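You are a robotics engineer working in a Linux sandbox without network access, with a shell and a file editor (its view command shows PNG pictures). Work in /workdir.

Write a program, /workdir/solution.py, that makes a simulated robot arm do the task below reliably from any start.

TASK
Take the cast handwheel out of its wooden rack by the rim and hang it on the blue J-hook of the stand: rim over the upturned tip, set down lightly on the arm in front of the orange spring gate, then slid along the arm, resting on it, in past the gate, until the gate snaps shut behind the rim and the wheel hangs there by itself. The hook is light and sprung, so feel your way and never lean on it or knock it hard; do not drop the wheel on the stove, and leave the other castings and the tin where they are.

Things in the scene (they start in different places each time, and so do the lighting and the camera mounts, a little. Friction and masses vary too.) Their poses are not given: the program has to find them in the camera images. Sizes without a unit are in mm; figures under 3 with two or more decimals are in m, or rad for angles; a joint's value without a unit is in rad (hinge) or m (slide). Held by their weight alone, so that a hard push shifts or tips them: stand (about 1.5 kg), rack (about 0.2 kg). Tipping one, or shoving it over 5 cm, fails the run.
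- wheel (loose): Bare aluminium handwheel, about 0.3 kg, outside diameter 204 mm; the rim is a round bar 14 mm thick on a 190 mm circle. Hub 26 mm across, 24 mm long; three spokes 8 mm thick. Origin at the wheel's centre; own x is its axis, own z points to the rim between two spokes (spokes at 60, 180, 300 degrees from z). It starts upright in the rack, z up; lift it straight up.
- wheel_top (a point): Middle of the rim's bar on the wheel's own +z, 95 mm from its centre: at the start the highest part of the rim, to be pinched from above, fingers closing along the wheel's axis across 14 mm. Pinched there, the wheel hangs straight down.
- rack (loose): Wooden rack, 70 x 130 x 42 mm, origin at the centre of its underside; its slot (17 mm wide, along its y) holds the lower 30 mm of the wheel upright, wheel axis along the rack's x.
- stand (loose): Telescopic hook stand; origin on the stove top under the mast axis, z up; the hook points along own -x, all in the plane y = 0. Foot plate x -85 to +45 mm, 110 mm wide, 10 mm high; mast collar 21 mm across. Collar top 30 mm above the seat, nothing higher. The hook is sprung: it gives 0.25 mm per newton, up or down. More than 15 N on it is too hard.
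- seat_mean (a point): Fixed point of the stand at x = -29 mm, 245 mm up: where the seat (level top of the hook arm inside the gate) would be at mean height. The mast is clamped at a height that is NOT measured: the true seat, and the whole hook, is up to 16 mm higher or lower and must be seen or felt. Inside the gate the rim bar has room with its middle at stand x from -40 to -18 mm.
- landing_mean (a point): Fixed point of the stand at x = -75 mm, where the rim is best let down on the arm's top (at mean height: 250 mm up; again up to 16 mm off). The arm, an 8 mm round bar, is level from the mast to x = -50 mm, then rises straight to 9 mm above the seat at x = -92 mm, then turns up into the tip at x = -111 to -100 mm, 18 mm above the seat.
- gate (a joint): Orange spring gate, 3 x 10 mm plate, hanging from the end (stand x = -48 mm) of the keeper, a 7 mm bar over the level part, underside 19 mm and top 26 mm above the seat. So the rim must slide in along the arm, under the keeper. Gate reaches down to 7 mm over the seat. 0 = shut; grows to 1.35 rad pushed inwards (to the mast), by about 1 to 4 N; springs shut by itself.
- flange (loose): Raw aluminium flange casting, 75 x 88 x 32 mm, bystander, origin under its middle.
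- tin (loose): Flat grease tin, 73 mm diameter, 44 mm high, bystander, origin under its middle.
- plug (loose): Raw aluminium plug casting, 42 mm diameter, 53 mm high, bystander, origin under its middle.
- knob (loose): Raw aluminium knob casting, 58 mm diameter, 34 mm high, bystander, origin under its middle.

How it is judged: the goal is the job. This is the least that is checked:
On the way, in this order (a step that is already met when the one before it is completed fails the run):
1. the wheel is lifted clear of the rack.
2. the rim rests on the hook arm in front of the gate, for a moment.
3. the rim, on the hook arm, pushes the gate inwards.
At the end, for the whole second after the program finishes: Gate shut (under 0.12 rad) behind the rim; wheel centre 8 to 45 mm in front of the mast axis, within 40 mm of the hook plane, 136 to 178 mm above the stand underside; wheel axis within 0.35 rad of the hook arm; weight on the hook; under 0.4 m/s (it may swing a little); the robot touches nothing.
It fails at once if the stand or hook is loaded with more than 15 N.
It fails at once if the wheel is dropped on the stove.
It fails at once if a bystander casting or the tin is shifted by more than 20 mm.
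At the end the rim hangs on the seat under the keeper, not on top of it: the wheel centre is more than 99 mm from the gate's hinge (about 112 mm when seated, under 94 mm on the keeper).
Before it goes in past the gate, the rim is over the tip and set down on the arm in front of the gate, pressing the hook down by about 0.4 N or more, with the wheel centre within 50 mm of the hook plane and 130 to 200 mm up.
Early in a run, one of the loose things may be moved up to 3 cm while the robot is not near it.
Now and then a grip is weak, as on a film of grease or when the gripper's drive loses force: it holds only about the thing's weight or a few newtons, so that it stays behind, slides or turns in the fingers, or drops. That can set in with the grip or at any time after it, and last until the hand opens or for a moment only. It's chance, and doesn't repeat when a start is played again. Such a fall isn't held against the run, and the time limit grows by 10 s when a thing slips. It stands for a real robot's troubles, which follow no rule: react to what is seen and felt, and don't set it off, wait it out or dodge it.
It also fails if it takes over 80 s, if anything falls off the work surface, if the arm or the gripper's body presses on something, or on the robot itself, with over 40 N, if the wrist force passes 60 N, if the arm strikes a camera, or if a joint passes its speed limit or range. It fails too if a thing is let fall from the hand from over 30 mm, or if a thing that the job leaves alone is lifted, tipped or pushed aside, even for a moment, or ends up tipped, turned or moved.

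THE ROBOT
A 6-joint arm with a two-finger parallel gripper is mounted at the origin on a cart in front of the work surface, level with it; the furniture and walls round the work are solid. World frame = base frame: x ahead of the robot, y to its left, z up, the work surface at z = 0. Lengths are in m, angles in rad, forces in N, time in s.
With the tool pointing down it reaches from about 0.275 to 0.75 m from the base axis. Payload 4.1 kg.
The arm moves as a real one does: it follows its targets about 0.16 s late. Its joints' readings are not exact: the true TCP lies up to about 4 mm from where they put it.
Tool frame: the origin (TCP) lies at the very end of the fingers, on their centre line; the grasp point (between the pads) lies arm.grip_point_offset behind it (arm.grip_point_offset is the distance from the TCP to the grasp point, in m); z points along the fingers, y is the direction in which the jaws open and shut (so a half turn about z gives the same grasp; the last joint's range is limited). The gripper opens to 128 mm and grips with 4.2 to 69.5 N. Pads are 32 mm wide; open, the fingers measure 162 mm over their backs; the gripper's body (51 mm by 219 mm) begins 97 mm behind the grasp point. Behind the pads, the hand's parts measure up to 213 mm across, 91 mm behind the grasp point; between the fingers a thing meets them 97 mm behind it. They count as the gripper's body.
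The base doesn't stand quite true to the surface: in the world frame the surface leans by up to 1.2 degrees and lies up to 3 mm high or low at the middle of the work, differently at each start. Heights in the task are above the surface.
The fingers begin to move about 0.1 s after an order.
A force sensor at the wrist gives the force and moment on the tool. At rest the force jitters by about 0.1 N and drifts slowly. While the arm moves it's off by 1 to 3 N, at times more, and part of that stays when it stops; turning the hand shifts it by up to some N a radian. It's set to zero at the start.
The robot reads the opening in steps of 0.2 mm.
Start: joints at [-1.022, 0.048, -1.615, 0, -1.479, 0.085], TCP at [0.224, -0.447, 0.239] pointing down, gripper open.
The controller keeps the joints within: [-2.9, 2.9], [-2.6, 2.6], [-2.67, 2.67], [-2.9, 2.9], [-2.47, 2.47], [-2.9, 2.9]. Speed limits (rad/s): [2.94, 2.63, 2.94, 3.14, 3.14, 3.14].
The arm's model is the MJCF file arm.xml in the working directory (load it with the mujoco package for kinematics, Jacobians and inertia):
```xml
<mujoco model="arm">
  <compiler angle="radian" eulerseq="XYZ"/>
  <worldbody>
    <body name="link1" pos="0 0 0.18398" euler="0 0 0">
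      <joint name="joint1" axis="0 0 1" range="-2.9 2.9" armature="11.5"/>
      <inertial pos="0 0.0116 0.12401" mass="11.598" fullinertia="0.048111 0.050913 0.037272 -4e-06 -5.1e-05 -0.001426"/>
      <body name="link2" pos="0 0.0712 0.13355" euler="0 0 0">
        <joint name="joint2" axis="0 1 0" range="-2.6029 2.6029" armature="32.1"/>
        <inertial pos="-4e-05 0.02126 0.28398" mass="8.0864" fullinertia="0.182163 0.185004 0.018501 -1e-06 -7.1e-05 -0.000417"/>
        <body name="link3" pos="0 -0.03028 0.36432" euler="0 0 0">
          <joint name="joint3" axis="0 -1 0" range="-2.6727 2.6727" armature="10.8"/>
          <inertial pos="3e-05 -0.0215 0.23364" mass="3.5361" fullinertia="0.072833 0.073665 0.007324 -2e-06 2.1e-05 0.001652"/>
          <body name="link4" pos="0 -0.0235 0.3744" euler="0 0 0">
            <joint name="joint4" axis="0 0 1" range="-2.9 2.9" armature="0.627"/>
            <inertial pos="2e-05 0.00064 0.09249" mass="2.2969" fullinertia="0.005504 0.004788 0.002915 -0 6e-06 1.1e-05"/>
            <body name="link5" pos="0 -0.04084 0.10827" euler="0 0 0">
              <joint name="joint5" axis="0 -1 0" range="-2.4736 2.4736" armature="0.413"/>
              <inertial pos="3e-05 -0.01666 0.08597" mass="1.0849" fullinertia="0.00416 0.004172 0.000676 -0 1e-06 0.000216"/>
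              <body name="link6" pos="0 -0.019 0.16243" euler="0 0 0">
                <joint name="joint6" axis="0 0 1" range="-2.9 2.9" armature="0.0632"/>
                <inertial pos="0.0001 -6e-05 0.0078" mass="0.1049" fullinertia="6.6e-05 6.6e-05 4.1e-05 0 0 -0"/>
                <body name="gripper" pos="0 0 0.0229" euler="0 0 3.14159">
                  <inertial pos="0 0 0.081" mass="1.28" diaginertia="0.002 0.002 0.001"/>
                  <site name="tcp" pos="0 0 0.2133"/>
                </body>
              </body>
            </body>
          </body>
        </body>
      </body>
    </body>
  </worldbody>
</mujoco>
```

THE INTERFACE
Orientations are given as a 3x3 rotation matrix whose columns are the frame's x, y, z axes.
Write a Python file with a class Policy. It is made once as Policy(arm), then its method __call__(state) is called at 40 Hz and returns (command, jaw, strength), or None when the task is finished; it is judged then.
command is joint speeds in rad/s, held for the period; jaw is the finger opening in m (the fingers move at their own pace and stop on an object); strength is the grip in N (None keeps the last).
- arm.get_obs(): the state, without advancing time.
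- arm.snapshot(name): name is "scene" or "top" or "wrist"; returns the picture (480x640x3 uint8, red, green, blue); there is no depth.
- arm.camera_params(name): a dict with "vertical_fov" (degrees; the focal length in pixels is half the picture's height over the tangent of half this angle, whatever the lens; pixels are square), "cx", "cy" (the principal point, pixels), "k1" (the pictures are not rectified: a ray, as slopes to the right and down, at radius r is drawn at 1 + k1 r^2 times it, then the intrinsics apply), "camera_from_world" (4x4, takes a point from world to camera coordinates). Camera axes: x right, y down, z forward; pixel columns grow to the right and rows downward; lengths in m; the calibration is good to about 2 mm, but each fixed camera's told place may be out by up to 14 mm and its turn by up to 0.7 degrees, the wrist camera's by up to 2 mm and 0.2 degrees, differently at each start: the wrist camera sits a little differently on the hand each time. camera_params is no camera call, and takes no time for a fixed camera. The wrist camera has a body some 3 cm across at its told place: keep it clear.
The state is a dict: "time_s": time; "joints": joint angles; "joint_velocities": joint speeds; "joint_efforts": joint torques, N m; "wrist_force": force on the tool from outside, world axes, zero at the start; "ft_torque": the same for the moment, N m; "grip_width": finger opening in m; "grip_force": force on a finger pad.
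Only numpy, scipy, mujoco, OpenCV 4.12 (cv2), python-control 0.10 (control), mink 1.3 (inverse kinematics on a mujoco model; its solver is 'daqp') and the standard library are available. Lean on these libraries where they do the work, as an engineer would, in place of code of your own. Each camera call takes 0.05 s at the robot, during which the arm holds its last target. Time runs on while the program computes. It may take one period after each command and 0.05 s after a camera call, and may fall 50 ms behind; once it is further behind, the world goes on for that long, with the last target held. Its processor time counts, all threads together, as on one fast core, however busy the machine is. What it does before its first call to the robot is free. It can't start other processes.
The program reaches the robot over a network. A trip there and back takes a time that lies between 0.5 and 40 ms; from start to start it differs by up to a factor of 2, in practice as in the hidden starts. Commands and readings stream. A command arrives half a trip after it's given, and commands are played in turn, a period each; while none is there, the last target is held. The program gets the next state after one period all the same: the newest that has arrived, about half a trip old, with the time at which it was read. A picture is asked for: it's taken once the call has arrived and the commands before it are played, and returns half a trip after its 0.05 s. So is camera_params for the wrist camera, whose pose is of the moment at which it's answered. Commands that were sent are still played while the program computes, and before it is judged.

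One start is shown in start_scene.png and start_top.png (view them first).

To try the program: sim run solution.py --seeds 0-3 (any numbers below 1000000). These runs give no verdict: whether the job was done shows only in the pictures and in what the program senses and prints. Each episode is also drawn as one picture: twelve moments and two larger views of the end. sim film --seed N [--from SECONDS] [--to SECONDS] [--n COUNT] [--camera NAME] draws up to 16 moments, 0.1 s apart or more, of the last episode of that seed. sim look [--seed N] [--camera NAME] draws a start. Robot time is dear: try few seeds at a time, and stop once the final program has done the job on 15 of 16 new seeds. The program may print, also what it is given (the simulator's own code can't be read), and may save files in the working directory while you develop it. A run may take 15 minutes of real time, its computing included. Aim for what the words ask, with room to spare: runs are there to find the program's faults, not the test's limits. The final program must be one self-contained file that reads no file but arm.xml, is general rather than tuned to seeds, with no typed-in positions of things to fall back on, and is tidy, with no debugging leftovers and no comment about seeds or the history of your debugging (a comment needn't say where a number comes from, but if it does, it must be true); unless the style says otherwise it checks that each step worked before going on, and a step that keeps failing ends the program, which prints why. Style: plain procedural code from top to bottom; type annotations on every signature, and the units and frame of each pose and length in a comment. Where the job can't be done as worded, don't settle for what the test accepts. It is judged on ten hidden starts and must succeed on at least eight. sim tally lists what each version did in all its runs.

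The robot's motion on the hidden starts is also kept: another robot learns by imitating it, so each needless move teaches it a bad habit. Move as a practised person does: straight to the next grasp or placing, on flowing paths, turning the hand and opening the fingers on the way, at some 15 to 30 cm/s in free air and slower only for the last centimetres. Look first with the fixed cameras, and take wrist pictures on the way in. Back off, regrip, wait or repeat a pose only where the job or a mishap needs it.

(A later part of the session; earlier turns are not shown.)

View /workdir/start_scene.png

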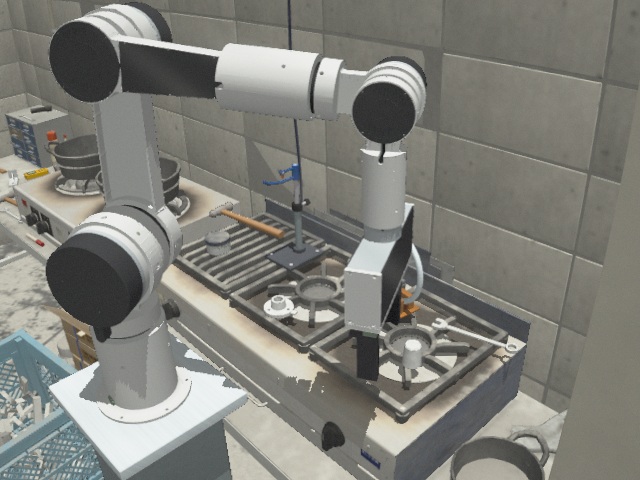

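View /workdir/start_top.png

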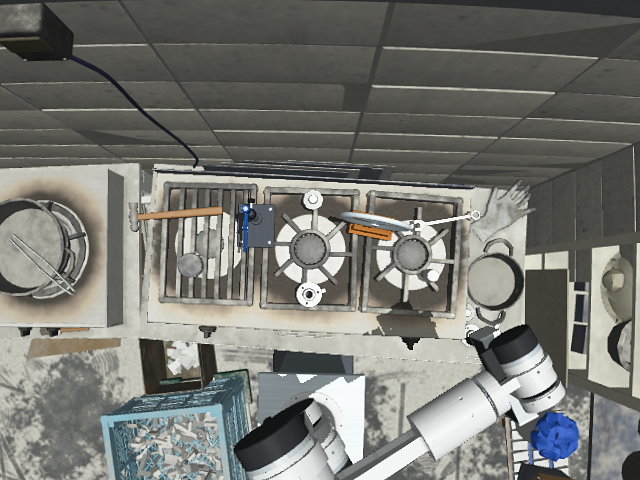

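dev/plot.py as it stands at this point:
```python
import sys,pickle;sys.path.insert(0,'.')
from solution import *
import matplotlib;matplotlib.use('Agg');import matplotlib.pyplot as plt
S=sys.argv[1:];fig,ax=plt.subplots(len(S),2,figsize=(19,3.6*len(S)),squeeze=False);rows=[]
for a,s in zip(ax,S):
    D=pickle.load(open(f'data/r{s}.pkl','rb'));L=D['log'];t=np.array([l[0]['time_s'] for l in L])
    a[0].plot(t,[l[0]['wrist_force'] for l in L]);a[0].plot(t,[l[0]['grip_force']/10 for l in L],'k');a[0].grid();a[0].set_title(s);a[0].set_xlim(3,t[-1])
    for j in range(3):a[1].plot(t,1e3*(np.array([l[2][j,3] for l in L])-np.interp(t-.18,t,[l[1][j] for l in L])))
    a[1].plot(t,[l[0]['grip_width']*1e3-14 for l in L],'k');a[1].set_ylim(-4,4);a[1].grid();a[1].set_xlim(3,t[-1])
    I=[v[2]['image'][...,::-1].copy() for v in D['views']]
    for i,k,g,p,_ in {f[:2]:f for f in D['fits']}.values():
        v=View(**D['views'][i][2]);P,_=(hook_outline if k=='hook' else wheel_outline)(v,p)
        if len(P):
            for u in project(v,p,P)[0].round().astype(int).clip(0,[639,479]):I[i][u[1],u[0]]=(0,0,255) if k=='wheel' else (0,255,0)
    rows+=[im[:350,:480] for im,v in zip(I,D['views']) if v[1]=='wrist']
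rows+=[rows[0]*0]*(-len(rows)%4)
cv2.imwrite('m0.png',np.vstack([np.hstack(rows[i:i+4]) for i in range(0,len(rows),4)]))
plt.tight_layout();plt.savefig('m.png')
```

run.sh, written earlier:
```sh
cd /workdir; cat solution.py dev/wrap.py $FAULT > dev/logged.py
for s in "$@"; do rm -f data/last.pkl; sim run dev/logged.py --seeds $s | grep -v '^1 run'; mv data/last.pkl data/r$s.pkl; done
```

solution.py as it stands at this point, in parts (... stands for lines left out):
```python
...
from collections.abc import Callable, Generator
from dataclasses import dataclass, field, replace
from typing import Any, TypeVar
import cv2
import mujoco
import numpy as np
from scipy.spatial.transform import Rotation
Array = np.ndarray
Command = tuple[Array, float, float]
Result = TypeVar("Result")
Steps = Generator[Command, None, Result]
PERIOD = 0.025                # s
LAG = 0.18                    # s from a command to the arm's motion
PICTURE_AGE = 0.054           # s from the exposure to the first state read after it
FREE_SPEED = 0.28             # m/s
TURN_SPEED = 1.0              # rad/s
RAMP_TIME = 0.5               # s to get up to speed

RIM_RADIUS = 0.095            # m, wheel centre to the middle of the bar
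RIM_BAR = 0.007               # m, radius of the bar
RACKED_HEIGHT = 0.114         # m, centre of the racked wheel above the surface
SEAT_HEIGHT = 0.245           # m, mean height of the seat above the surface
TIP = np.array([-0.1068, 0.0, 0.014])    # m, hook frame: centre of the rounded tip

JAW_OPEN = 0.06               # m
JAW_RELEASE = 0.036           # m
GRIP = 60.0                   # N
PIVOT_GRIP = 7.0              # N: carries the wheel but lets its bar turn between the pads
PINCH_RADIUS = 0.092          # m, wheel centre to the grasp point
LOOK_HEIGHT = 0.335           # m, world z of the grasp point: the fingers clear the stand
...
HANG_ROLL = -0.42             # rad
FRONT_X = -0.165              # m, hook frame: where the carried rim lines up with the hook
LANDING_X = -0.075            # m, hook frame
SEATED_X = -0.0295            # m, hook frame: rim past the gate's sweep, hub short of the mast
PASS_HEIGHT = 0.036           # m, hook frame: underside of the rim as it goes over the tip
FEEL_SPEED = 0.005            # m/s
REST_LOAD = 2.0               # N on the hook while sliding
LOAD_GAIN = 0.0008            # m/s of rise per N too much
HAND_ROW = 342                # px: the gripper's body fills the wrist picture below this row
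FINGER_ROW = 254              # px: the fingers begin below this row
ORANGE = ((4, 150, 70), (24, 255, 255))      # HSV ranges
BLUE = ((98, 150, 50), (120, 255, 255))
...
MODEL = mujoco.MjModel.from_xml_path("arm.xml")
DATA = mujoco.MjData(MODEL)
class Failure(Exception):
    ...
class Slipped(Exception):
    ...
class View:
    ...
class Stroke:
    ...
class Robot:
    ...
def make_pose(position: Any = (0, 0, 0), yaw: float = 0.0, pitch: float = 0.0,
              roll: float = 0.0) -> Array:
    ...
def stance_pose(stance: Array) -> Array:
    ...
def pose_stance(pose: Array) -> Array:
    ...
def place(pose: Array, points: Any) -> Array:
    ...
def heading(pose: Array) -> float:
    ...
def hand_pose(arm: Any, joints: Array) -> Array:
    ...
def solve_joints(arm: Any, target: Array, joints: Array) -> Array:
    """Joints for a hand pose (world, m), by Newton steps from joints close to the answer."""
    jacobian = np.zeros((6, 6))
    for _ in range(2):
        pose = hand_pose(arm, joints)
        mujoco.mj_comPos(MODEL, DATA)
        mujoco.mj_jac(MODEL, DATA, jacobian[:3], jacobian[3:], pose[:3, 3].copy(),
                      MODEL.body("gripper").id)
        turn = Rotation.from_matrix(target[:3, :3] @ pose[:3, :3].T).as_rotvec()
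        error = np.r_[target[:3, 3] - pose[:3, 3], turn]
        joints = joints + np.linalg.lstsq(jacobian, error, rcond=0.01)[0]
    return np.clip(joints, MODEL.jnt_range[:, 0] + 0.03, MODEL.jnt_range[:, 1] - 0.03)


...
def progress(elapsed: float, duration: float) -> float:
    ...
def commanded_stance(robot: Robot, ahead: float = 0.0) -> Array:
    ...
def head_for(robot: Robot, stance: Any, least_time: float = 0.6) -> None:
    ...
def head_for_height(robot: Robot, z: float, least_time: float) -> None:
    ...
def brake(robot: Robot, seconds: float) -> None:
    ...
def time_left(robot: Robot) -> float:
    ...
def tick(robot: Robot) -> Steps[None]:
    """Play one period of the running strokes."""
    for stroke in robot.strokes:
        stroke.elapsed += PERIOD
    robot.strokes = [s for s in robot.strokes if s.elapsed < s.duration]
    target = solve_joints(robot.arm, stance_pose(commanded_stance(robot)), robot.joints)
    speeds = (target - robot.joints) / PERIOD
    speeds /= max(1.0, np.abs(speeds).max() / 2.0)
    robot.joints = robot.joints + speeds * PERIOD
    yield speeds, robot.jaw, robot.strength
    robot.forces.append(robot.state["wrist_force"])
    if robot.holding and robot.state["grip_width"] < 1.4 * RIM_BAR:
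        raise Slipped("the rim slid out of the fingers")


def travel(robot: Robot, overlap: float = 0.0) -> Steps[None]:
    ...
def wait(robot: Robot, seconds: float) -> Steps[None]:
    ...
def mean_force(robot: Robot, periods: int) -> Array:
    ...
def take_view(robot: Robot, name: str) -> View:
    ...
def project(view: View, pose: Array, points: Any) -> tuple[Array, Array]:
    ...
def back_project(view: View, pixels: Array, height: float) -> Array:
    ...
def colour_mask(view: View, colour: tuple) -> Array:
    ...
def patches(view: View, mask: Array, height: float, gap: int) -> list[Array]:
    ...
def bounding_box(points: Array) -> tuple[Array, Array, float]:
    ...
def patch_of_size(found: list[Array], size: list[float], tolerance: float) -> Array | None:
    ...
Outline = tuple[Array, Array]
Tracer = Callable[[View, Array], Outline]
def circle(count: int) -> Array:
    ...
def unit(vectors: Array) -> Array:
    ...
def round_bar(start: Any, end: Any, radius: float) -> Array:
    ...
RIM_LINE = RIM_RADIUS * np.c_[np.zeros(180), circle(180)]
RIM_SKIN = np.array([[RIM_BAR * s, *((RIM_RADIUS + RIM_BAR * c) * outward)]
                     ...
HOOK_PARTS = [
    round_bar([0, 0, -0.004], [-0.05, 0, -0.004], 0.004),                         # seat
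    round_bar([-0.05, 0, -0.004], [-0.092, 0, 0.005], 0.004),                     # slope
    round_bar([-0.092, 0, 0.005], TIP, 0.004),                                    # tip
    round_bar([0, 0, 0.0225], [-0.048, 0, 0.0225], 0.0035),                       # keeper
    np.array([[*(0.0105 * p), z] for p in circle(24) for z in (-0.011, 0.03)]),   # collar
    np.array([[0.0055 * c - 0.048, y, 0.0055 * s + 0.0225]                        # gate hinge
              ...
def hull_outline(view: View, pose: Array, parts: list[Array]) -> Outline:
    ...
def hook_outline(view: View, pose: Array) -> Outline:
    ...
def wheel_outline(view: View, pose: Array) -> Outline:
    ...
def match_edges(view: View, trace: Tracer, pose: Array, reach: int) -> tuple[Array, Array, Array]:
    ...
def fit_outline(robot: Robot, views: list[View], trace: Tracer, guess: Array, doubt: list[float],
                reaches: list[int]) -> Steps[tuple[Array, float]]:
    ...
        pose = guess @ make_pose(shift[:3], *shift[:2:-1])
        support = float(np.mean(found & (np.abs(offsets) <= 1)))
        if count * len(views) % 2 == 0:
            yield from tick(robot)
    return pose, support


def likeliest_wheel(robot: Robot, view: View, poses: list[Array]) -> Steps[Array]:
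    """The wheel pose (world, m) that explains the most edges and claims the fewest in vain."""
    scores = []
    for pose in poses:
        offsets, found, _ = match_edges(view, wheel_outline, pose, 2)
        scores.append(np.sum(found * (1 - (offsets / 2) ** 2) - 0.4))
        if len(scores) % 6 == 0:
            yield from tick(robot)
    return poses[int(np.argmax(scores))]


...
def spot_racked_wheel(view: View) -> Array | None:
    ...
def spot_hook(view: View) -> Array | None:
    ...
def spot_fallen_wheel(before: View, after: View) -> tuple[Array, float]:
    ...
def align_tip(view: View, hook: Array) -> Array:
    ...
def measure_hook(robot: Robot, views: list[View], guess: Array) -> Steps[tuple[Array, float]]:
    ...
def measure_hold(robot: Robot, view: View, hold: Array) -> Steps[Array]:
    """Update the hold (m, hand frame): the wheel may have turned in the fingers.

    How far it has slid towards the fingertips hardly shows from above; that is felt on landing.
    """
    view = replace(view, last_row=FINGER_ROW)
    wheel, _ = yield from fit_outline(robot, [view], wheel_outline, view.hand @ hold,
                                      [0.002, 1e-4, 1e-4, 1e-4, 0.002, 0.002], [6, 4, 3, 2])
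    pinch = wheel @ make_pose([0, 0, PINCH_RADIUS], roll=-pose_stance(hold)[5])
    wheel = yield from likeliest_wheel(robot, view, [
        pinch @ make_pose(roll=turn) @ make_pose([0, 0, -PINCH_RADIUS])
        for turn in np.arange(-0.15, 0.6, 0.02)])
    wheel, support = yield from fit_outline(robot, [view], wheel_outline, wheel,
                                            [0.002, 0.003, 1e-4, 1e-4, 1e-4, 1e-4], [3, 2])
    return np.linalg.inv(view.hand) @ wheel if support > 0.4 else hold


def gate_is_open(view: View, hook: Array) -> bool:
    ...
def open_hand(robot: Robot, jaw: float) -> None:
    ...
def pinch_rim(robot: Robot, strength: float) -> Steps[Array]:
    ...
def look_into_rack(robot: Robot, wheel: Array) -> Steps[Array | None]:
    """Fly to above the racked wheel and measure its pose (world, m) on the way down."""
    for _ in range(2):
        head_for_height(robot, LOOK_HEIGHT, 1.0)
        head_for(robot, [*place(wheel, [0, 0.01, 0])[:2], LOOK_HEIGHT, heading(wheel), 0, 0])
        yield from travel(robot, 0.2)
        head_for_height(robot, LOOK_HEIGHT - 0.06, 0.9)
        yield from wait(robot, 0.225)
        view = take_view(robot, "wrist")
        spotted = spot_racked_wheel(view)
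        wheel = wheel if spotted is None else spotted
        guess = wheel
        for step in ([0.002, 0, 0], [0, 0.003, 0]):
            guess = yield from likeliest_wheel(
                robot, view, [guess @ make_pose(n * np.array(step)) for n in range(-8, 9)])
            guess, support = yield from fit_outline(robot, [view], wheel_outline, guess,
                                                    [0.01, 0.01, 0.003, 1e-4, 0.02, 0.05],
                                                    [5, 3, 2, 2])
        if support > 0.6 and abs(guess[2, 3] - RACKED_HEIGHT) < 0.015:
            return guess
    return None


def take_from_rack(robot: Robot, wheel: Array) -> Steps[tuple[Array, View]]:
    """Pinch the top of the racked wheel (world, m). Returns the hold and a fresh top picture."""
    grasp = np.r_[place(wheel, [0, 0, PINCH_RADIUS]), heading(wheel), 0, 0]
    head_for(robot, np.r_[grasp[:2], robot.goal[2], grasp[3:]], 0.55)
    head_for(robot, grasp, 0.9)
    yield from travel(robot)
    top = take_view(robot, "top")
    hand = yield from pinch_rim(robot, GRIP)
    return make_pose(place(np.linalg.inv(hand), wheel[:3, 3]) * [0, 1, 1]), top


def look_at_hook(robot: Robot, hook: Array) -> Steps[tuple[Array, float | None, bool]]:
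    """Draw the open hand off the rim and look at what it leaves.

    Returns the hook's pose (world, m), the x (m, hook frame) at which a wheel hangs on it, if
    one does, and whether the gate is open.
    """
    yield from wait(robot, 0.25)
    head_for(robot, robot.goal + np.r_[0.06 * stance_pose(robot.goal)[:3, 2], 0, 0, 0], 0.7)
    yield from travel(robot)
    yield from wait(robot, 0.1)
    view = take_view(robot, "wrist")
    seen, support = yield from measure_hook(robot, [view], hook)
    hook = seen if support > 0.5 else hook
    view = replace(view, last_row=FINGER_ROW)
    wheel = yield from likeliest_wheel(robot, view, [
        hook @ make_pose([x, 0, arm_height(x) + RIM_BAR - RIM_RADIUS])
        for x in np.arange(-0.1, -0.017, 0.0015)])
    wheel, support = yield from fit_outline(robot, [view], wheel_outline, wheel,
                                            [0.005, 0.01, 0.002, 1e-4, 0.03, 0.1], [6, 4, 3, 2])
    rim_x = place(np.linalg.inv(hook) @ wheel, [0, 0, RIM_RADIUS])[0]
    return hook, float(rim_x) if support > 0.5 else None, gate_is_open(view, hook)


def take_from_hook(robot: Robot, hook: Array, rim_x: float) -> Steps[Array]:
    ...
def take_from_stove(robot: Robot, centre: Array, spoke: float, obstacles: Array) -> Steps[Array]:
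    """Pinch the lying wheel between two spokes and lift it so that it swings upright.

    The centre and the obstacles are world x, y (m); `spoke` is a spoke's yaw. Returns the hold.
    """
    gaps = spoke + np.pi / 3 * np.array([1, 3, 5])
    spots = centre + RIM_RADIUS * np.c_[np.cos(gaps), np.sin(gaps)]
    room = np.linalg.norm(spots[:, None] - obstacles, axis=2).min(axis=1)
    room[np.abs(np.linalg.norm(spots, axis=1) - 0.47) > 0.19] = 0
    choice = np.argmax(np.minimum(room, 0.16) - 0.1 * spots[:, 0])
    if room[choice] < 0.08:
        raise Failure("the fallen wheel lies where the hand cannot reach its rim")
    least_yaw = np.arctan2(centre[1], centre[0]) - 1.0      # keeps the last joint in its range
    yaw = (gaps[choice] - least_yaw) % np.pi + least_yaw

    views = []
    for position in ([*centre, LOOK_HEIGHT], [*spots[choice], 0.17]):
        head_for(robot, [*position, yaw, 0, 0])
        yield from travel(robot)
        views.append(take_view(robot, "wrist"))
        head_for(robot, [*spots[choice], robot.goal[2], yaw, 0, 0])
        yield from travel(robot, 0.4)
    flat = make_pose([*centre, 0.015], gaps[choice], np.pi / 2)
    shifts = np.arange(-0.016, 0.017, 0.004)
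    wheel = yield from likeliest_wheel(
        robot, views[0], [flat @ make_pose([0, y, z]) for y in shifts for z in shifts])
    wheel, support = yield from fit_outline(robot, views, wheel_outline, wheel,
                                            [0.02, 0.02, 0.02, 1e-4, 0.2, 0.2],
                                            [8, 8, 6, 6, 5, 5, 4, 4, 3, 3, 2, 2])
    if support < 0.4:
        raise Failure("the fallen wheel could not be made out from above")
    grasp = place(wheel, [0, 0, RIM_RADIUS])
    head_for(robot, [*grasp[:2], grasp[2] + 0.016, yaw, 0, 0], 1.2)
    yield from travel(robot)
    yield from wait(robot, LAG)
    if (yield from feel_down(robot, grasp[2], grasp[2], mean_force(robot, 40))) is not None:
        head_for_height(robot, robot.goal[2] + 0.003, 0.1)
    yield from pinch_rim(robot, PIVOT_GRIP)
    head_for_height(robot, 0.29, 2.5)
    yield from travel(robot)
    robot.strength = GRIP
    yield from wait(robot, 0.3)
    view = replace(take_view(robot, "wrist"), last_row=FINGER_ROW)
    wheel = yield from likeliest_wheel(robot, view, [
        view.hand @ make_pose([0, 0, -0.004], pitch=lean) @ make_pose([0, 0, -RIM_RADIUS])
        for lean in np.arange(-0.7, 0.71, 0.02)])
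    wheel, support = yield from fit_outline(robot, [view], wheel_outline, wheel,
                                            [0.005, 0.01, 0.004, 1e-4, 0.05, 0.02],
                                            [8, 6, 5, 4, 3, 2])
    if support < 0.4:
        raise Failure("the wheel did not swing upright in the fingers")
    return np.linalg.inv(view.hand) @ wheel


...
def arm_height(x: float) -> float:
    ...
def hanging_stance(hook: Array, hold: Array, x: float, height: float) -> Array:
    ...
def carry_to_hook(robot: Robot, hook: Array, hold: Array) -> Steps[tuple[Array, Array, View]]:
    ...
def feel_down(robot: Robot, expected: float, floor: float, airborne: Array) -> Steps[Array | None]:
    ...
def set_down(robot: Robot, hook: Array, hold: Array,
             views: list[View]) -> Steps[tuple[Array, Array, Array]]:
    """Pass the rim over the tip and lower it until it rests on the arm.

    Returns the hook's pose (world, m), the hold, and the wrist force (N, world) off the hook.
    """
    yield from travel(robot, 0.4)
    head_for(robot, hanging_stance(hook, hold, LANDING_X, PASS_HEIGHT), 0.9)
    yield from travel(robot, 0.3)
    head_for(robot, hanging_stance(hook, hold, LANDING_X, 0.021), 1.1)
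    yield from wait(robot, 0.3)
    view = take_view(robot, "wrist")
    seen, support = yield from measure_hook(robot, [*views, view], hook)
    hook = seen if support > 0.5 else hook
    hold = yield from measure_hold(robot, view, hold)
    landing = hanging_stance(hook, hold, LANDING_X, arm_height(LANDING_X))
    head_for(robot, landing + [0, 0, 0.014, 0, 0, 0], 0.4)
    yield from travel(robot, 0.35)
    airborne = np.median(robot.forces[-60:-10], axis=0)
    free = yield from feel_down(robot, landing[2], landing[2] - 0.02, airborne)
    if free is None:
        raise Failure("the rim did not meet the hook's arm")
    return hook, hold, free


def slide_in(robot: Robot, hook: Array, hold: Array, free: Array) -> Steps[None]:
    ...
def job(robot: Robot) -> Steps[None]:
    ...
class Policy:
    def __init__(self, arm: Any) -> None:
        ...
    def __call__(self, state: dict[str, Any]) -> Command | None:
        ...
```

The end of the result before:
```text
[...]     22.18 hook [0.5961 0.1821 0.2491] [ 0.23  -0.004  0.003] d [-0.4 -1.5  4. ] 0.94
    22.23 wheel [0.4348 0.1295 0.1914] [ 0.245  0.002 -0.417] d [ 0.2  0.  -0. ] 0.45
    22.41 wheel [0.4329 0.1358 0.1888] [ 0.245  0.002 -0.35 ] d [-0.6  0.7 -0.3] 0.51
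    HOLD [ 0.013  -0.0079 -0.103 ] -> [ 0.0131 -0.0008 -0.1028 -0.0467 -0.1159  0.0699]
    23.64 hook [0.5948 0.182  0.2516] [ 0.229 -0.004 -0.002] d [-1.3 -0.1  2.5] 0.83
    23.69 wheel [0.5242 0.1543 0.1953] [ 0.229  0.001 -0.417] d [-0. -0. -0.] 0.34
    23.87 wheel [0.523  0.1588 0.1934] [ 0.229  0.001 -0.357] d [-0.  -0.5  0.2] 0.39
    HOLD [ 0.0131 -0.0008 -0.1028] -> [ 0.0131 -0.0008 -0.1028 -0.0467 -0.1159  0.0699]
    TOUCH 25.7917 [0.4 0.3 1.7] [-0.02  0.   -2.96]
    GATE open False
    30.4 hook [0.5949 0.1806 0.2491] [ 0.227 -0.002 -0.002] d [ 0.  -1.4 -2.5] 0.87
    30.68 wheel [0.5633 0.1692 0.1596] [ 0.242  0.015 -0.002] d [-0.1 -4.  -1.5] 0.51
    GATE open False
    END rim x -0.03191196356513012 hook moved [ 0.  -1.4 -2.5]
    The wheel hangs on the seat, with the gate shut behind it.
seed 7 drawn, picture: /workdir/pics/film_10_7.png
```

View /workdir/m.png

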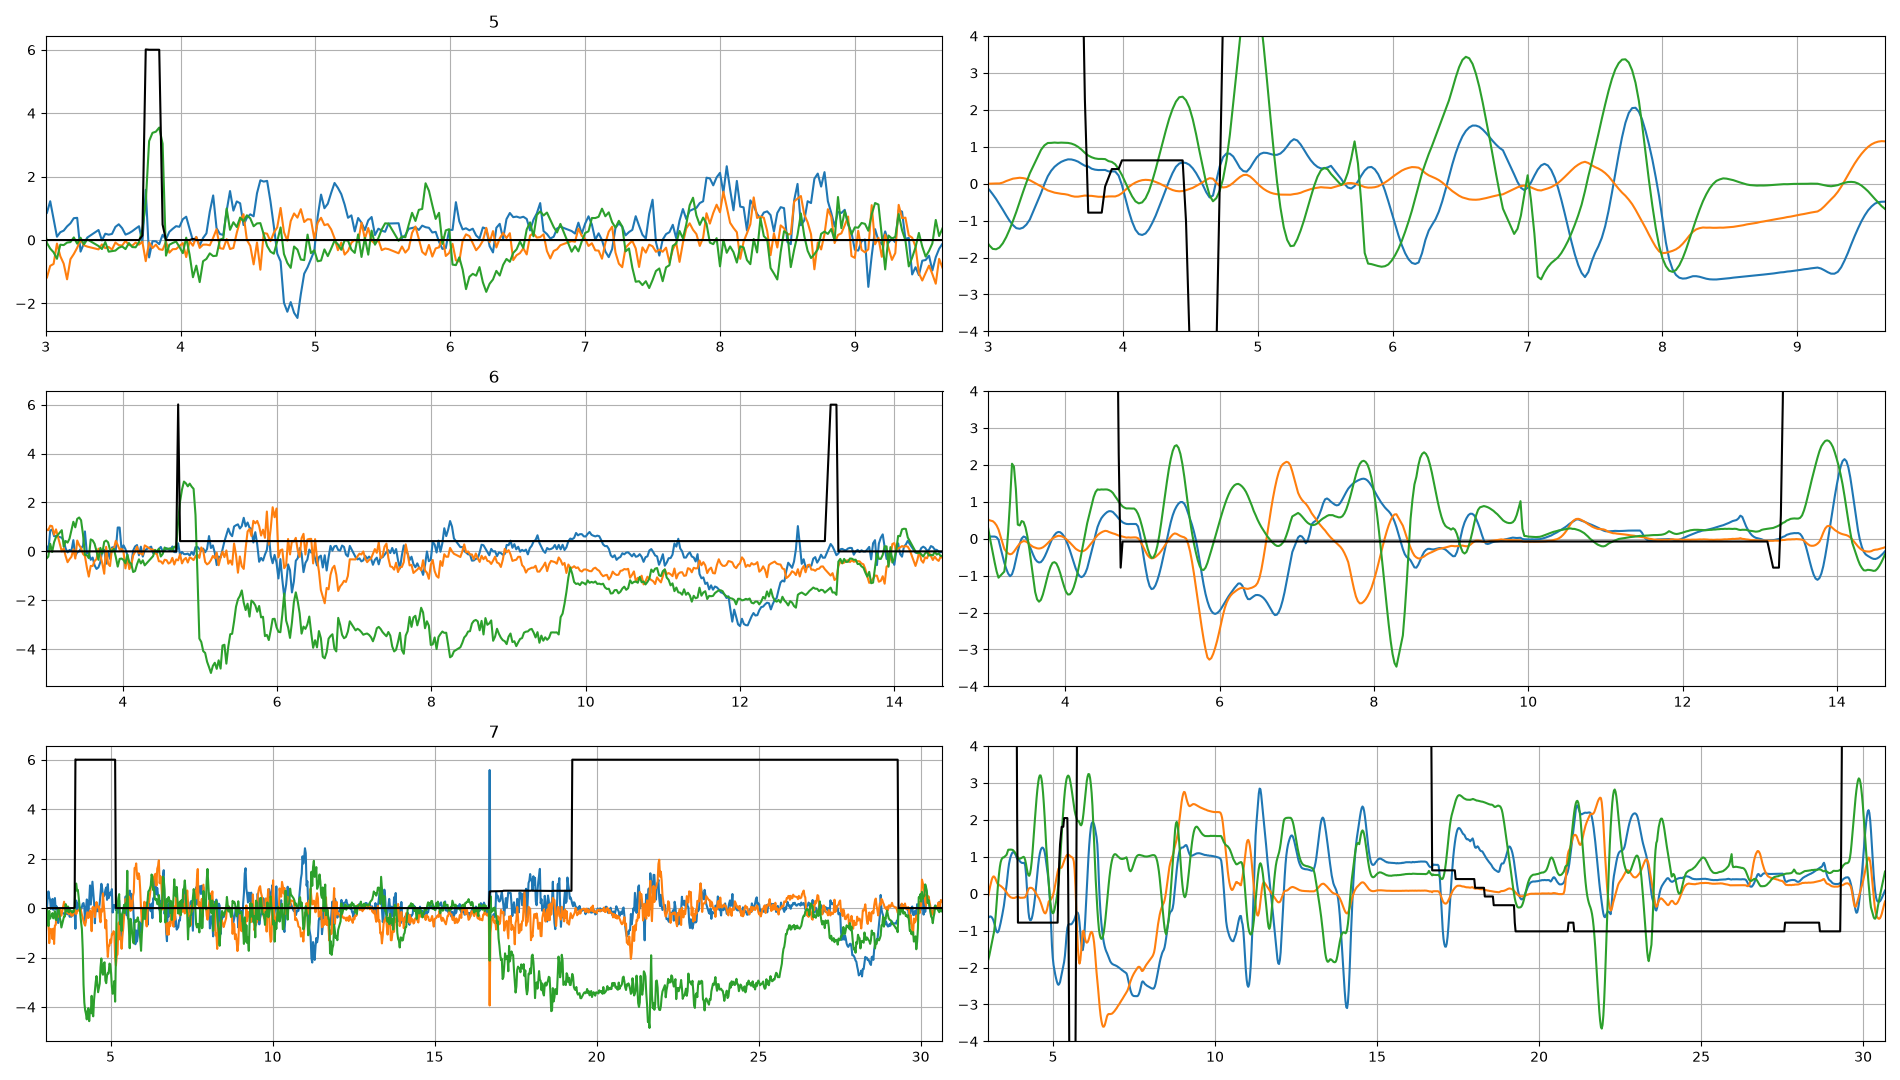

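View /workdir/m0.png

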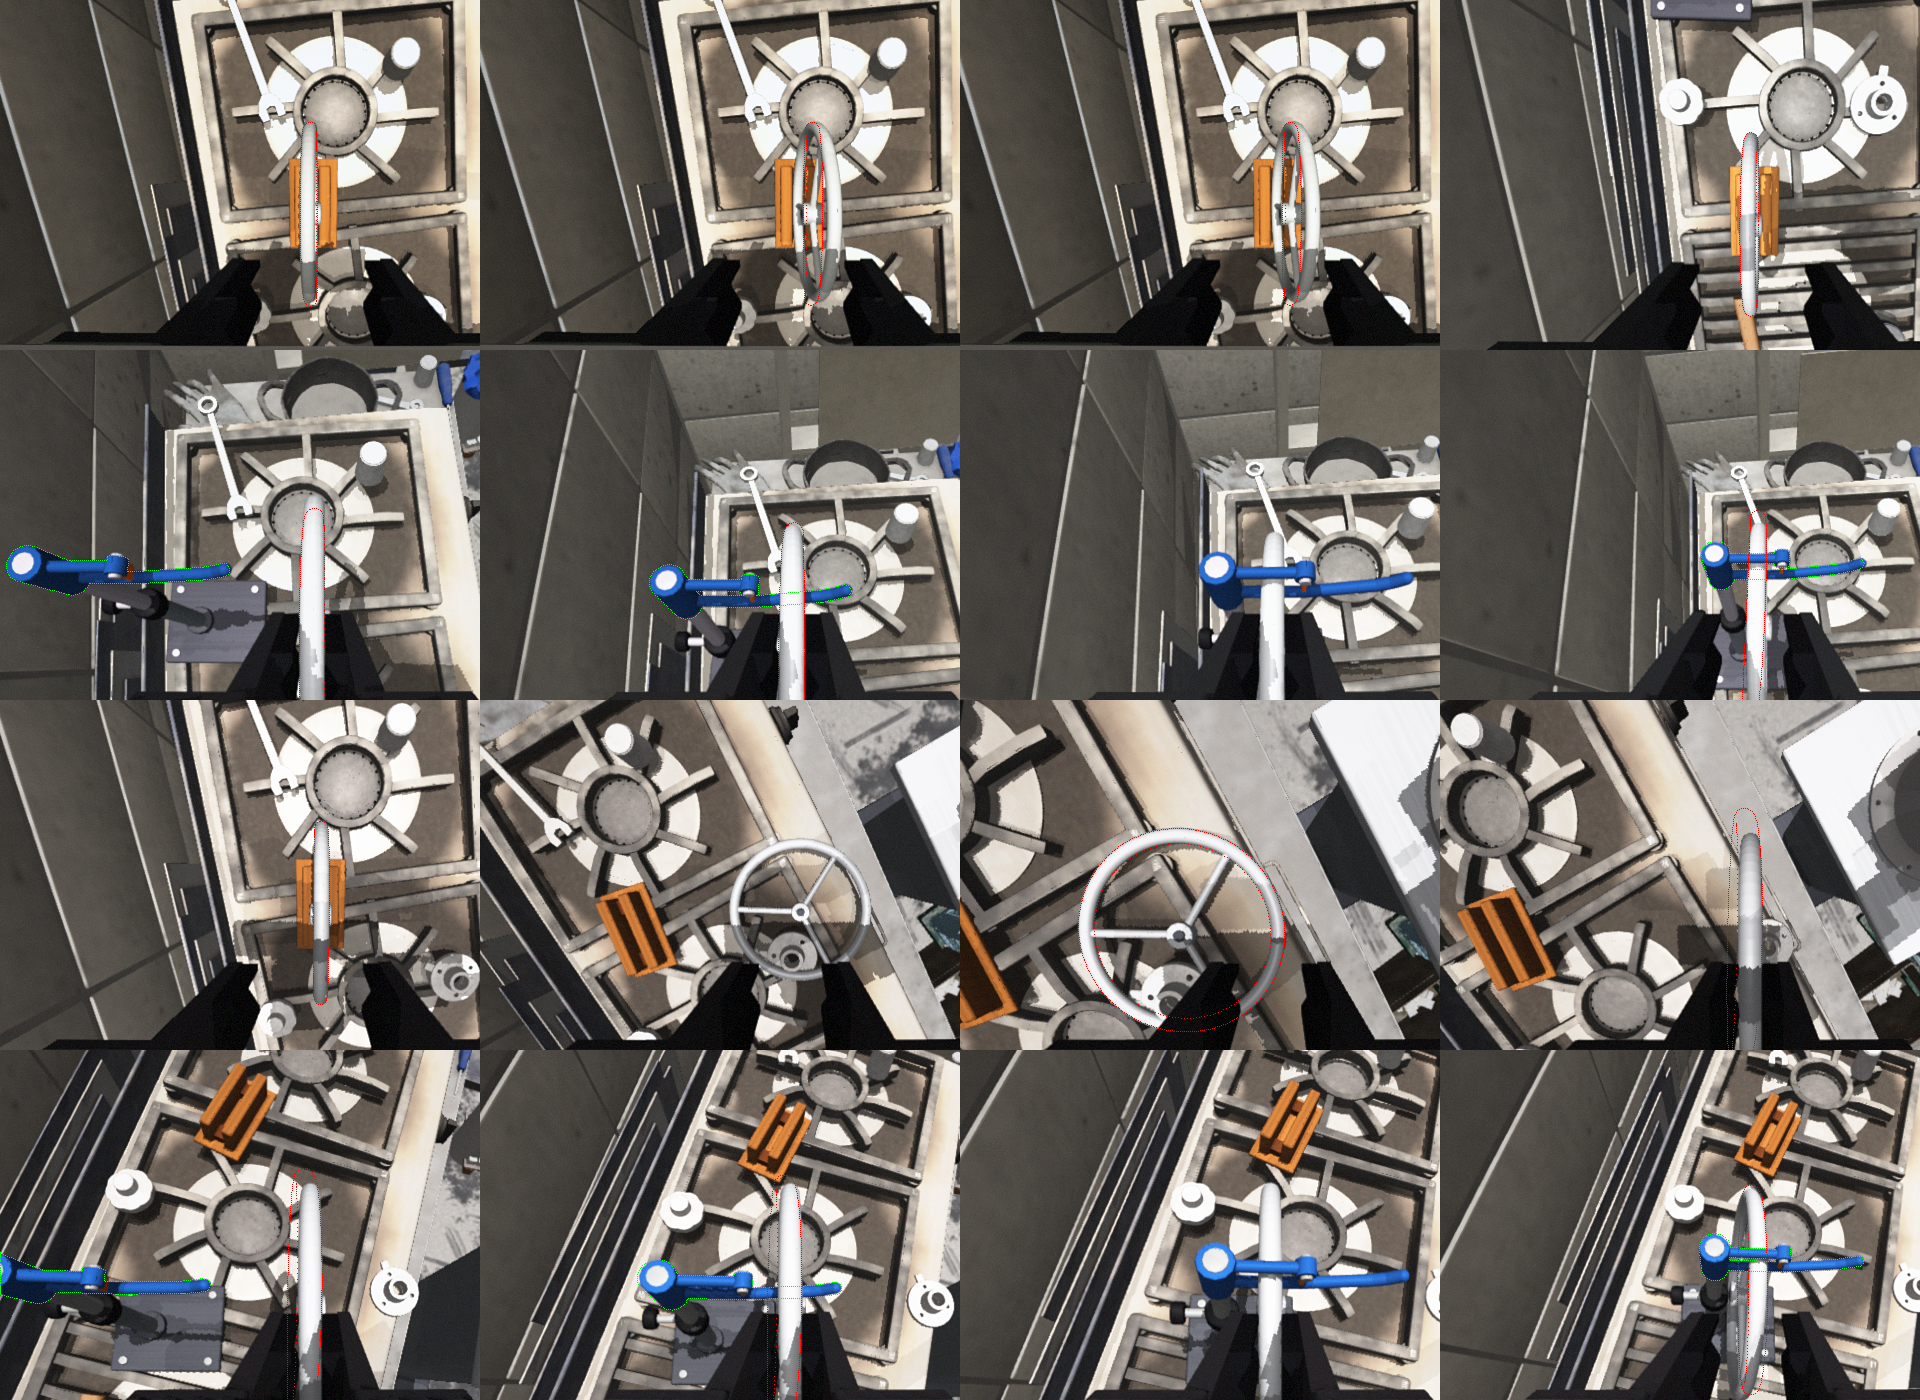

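```bash
cd /workdir; sim film --seed 6 --from 14.4 --to 15.9 --n 16 --camera wrist; ls -t pics | head -1 | xargs -I{} cp pics/{} m1.png
```

View /workdir/m1.png

```text
picture: /workdir/pics/part_0_6.png
```

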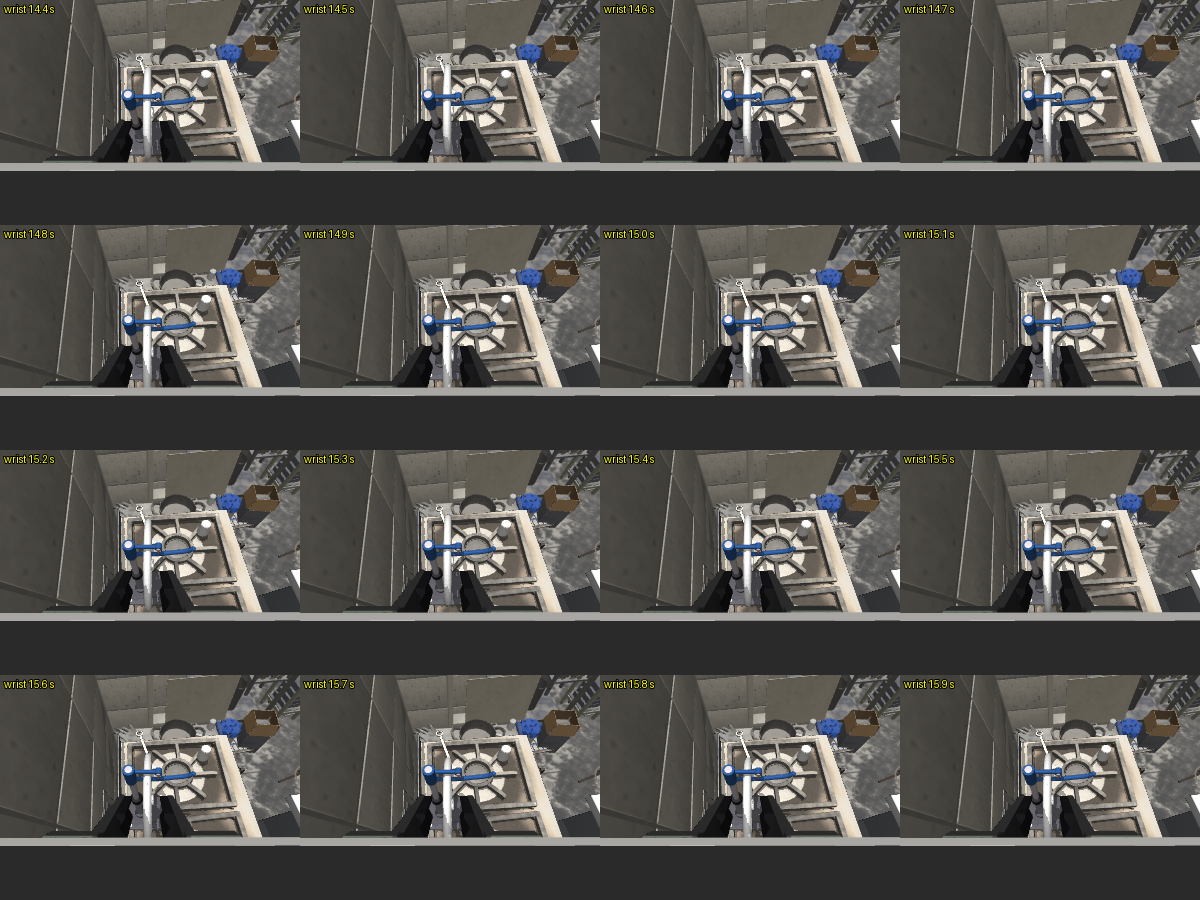

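```bash
cd /workdir; cat dev/ed.py - > dev/edit3.py <<'E'
def between(a,b,new): i=s.index(a);rep(s[i:s.index(b,i)],new)
between('async' if 0 else 'def likeliest_wheel','    scores = []','''def swung(pose: Array, pivot_z: float, pitch: float, roll: float) -> Array:
    """A pose turned about the point at pivot_z (m) on its own z axis."""
    return pose @ make_pose([0, 0, pivot_z], 0.0, pitch, roll) @ make_pose([0, 0, -pivot_z])


def likeliest_wheel(robot: Robot, view: View, poses: list[Array]) -> Steps[Array]:
    """The wheel pose (world, m) that explains the most edges and claims the fewest in vain."""
''')
between('    pinch = wheel @ make_pose([0, 0, PINCH','    wheel, support = yield','''    turns = np.arange(-0.16, 0.7, 0.02) - pose_stance(hold)[5]
    wheel = yield from likeliest_wheel(robot, view,
                                       [swung(wheel, PINCH_RADIUS, 0.0, turn) for turn in turns])
''')
between('        guess = wheel\n','def take_from_rack','''        for leans in ([0.0], np.arange(-0.2, 0.21, 0.015)):      # the slot lets it lean
            seen = yield from likeliest_wheel(
                robot, view, [swung(wheel, -0.085, lean, 0.0) for lean in leans])
            seen, _ = yield from fit_outline(robot, [view], wheel_outline, seen,
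                                             [0.01, 0.002, 0.002, 1e-4, 0.03, 0.05], [9, 6, 4, 3])
            seen = yield from likeliest_wheel(
                robot, view, [seen @ make_pose([0, y, 0]) for y in np.arange(-0.018, 0.019, 0.003)])
            seen, support = yield from fit_outline(robot, [view], wheel_outline, seen,
                                                   [0.01, 0.01, 0.003, 1e-4, 0.02, 0.05],
                                                   [5, 3, 2, 2])
            if support > 0.6:
                break
        if support > least_support and abs(seen[2, 3] - RACKED_HEIGHT) < 0.015:
            return seen
    return None


''')
rep('''    for _ in range(2):
        head_for_height''','''    for least_support in (0.55, 0.45):
        head_for_height''')
rep('''    grasp = np.r_[place(wheel, [0, 0, PINCH_RADIUS]), heading(wheel), 0, 0]
''','''    lean = pose_stance(wheel)[4]
    if abs(lean) > 0.04:      # the closing fingers stand it upright, so that it lifts out freely
        open_hand(robot, min(0.125, JAW_OPEN + 4 * RIM_RADIUS * abs(lean)))
        wheel = swung(wheel, -0.085, -lean, 0.0)
    grasp = np.r_[place(wheel, [0, 0, PINCH_RADIUS]), heading(wheel), 0, 0]
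''')
s=s.replace('wheel, -0.085,','wheel, SLOT_Z,')
rep('SEAT_HEIGHT = 0.245','SLOT_Z = -0.085               # m, wheel frame: where a wheel that leans in the rack pivots\nSEAT_HEIGHT = 0.245')
between('    yield from wait(robot, 0.3)\n    view = replace(take_view','\n\n# ------','    return make_pose([0, 0, -RIM_RADIUS])\n')
between('''    wheel, support = yield from fit_outline(robot, [view], wheel_outline, wheel,
                                            [0.005, 0.01, 0.002''','    rim_x = place','''    doubt = [0.005, 0.005, 0.002, 1e-4, 0.05, 0.1]
    wheel, support = yield from fit_outline(robot, [view], wheel_outline, wheel, doubt, [6, 4, 3, 2])
    if support < 0.65:      # it may be swinging
        for way in np.eye(2):
            wheel = yield from likeliest_wheel(robot, view, [
                swung(wheel, RIM_RADIUS, *(swing * way)) for swing in np.arange(-0.3, 0.31, 0.025)])
            wheel, support = yield from fit_outline(robot, [view], wheel_outline, wheel, doubt,
                                                    [6, 4, 3, 2])
''')
rep('''    if robot.holding and robot.state["grip_width"] < 1.4 * RIM_BAR:''','''    if robot.holding and robot.state["grip_width"] < 1.4 * RIM_BAR:''')
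E
python dev/edit3.py; FAULT=dev/fA.py bash dev/run.sh 5; python dev/plot.py 5
```

View /workdir/m.png

View /workdir/m0.png

```text
seed 5: ran (20.27 s)
  peaks (forces smoothed over 0.04 s; joint_speed as a share of its limit): {'wrist_N': 4.55, 'joint_speed': 0.57}
  printed:
    2.26 wheel [ 0.5631 -0.1765  0.1154] [-0.141 -0.008  0.   ] d [ 1.6 -0.9  1.4] 0.7
    2.36 wheel [ 0.563  -0.1765  0.116 ] [-0.143 -0.007  0.   ] d [-0.   0.   0.6] 0.69
    At 4.5 s the rim slid out of the fingers.
    5.59 wheel [ 0.5626 -0.1746  0.11  ] [-0.146 -0.038 -0.   ] d [ 1.4  1.4 -4. ] 0.32
    5.69 wheel [ 0.5626 -0.1677  0.1074] [-0.152 -0.029  0.   ] d [-0.8  1.  -2.6] 0.47
    5.84 wheel [ 0.5463 -0.1761  0.1108] [-0.147 -0.184  0.001] d [-0.6 -2.2 -2. ] 0.77
    5.94 wheel [ 0.5463 -0.1762  0.1103] [-0.148 -0.185  0.001] d [-0.  -0.1 -0.6] 0.77
    10.8 hook [0.6007 0.1905 0.2624] [-0.313 -0.004  0.004] d [-2.6  5.4 15.4] 0.94
    10.85 wheel [0.4514 0.2436 0.1926] [-0.312  0.001 -0.418] d [ 0.6 -0.2 -0. ] 0.52
    11.05 wheel [0.4547 0.2535 0.1887] [-0.312  0.001 -0.298] d [ 0.2  0.  -0. ] 0.76
    HOLD [-0.      0.0003 -0.0921] -> [ 0.0008  0.0113 -0.0915  0.0017 -0.0015  0.12  ]
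    12.26 hook [0.5986 0.1919 0.2661] [-0.314  0.001  0.   ] d [-2.2  1.4  3.7] 0.79
    12.31 wheel [0.5282 0.2157 0.2064] [-0.314  0.    -0.415] d [-0.4  0.1 -0. ] 0.75
    12.51 wheel [0.5284 0.2164 0.2061] [-0.314  0.    -0.395] d [-0.3 -0.9  0.4] 0.76
    HOLD [ 0.0008  0.0113 -0.0915] -> [ 0.0004  0.0121 -0.0914  0.0019 -0.0018  0.14  ]
    TOUCH 13.9333 [-0.1 -0.1  3.9] [ 0.49  0.16 -3.89]
    GATE open True
    GATE open True
    GATE open True
    GATE open False
    18.7 hook [0.5973 0.1908 0.2632] [-0.314 -0.002 -0.   ] d [-1.2 -1.1 -2.9] 0.78
    18.98 wheel [0.5718 0.1996 0.1736] [-0.317 -0.03  -0.   ] d [ 2.4 -0.2 -1.6] 0.68
    GATE open False
    END rim x -0.029846971609163865 hook moved [-1.2 -1.1 -2.9]
    The wheel hangs on the seat, with the gate shut behind it.
seed 5 drawn, picture: /workdir/pics/film_11_5.png
```

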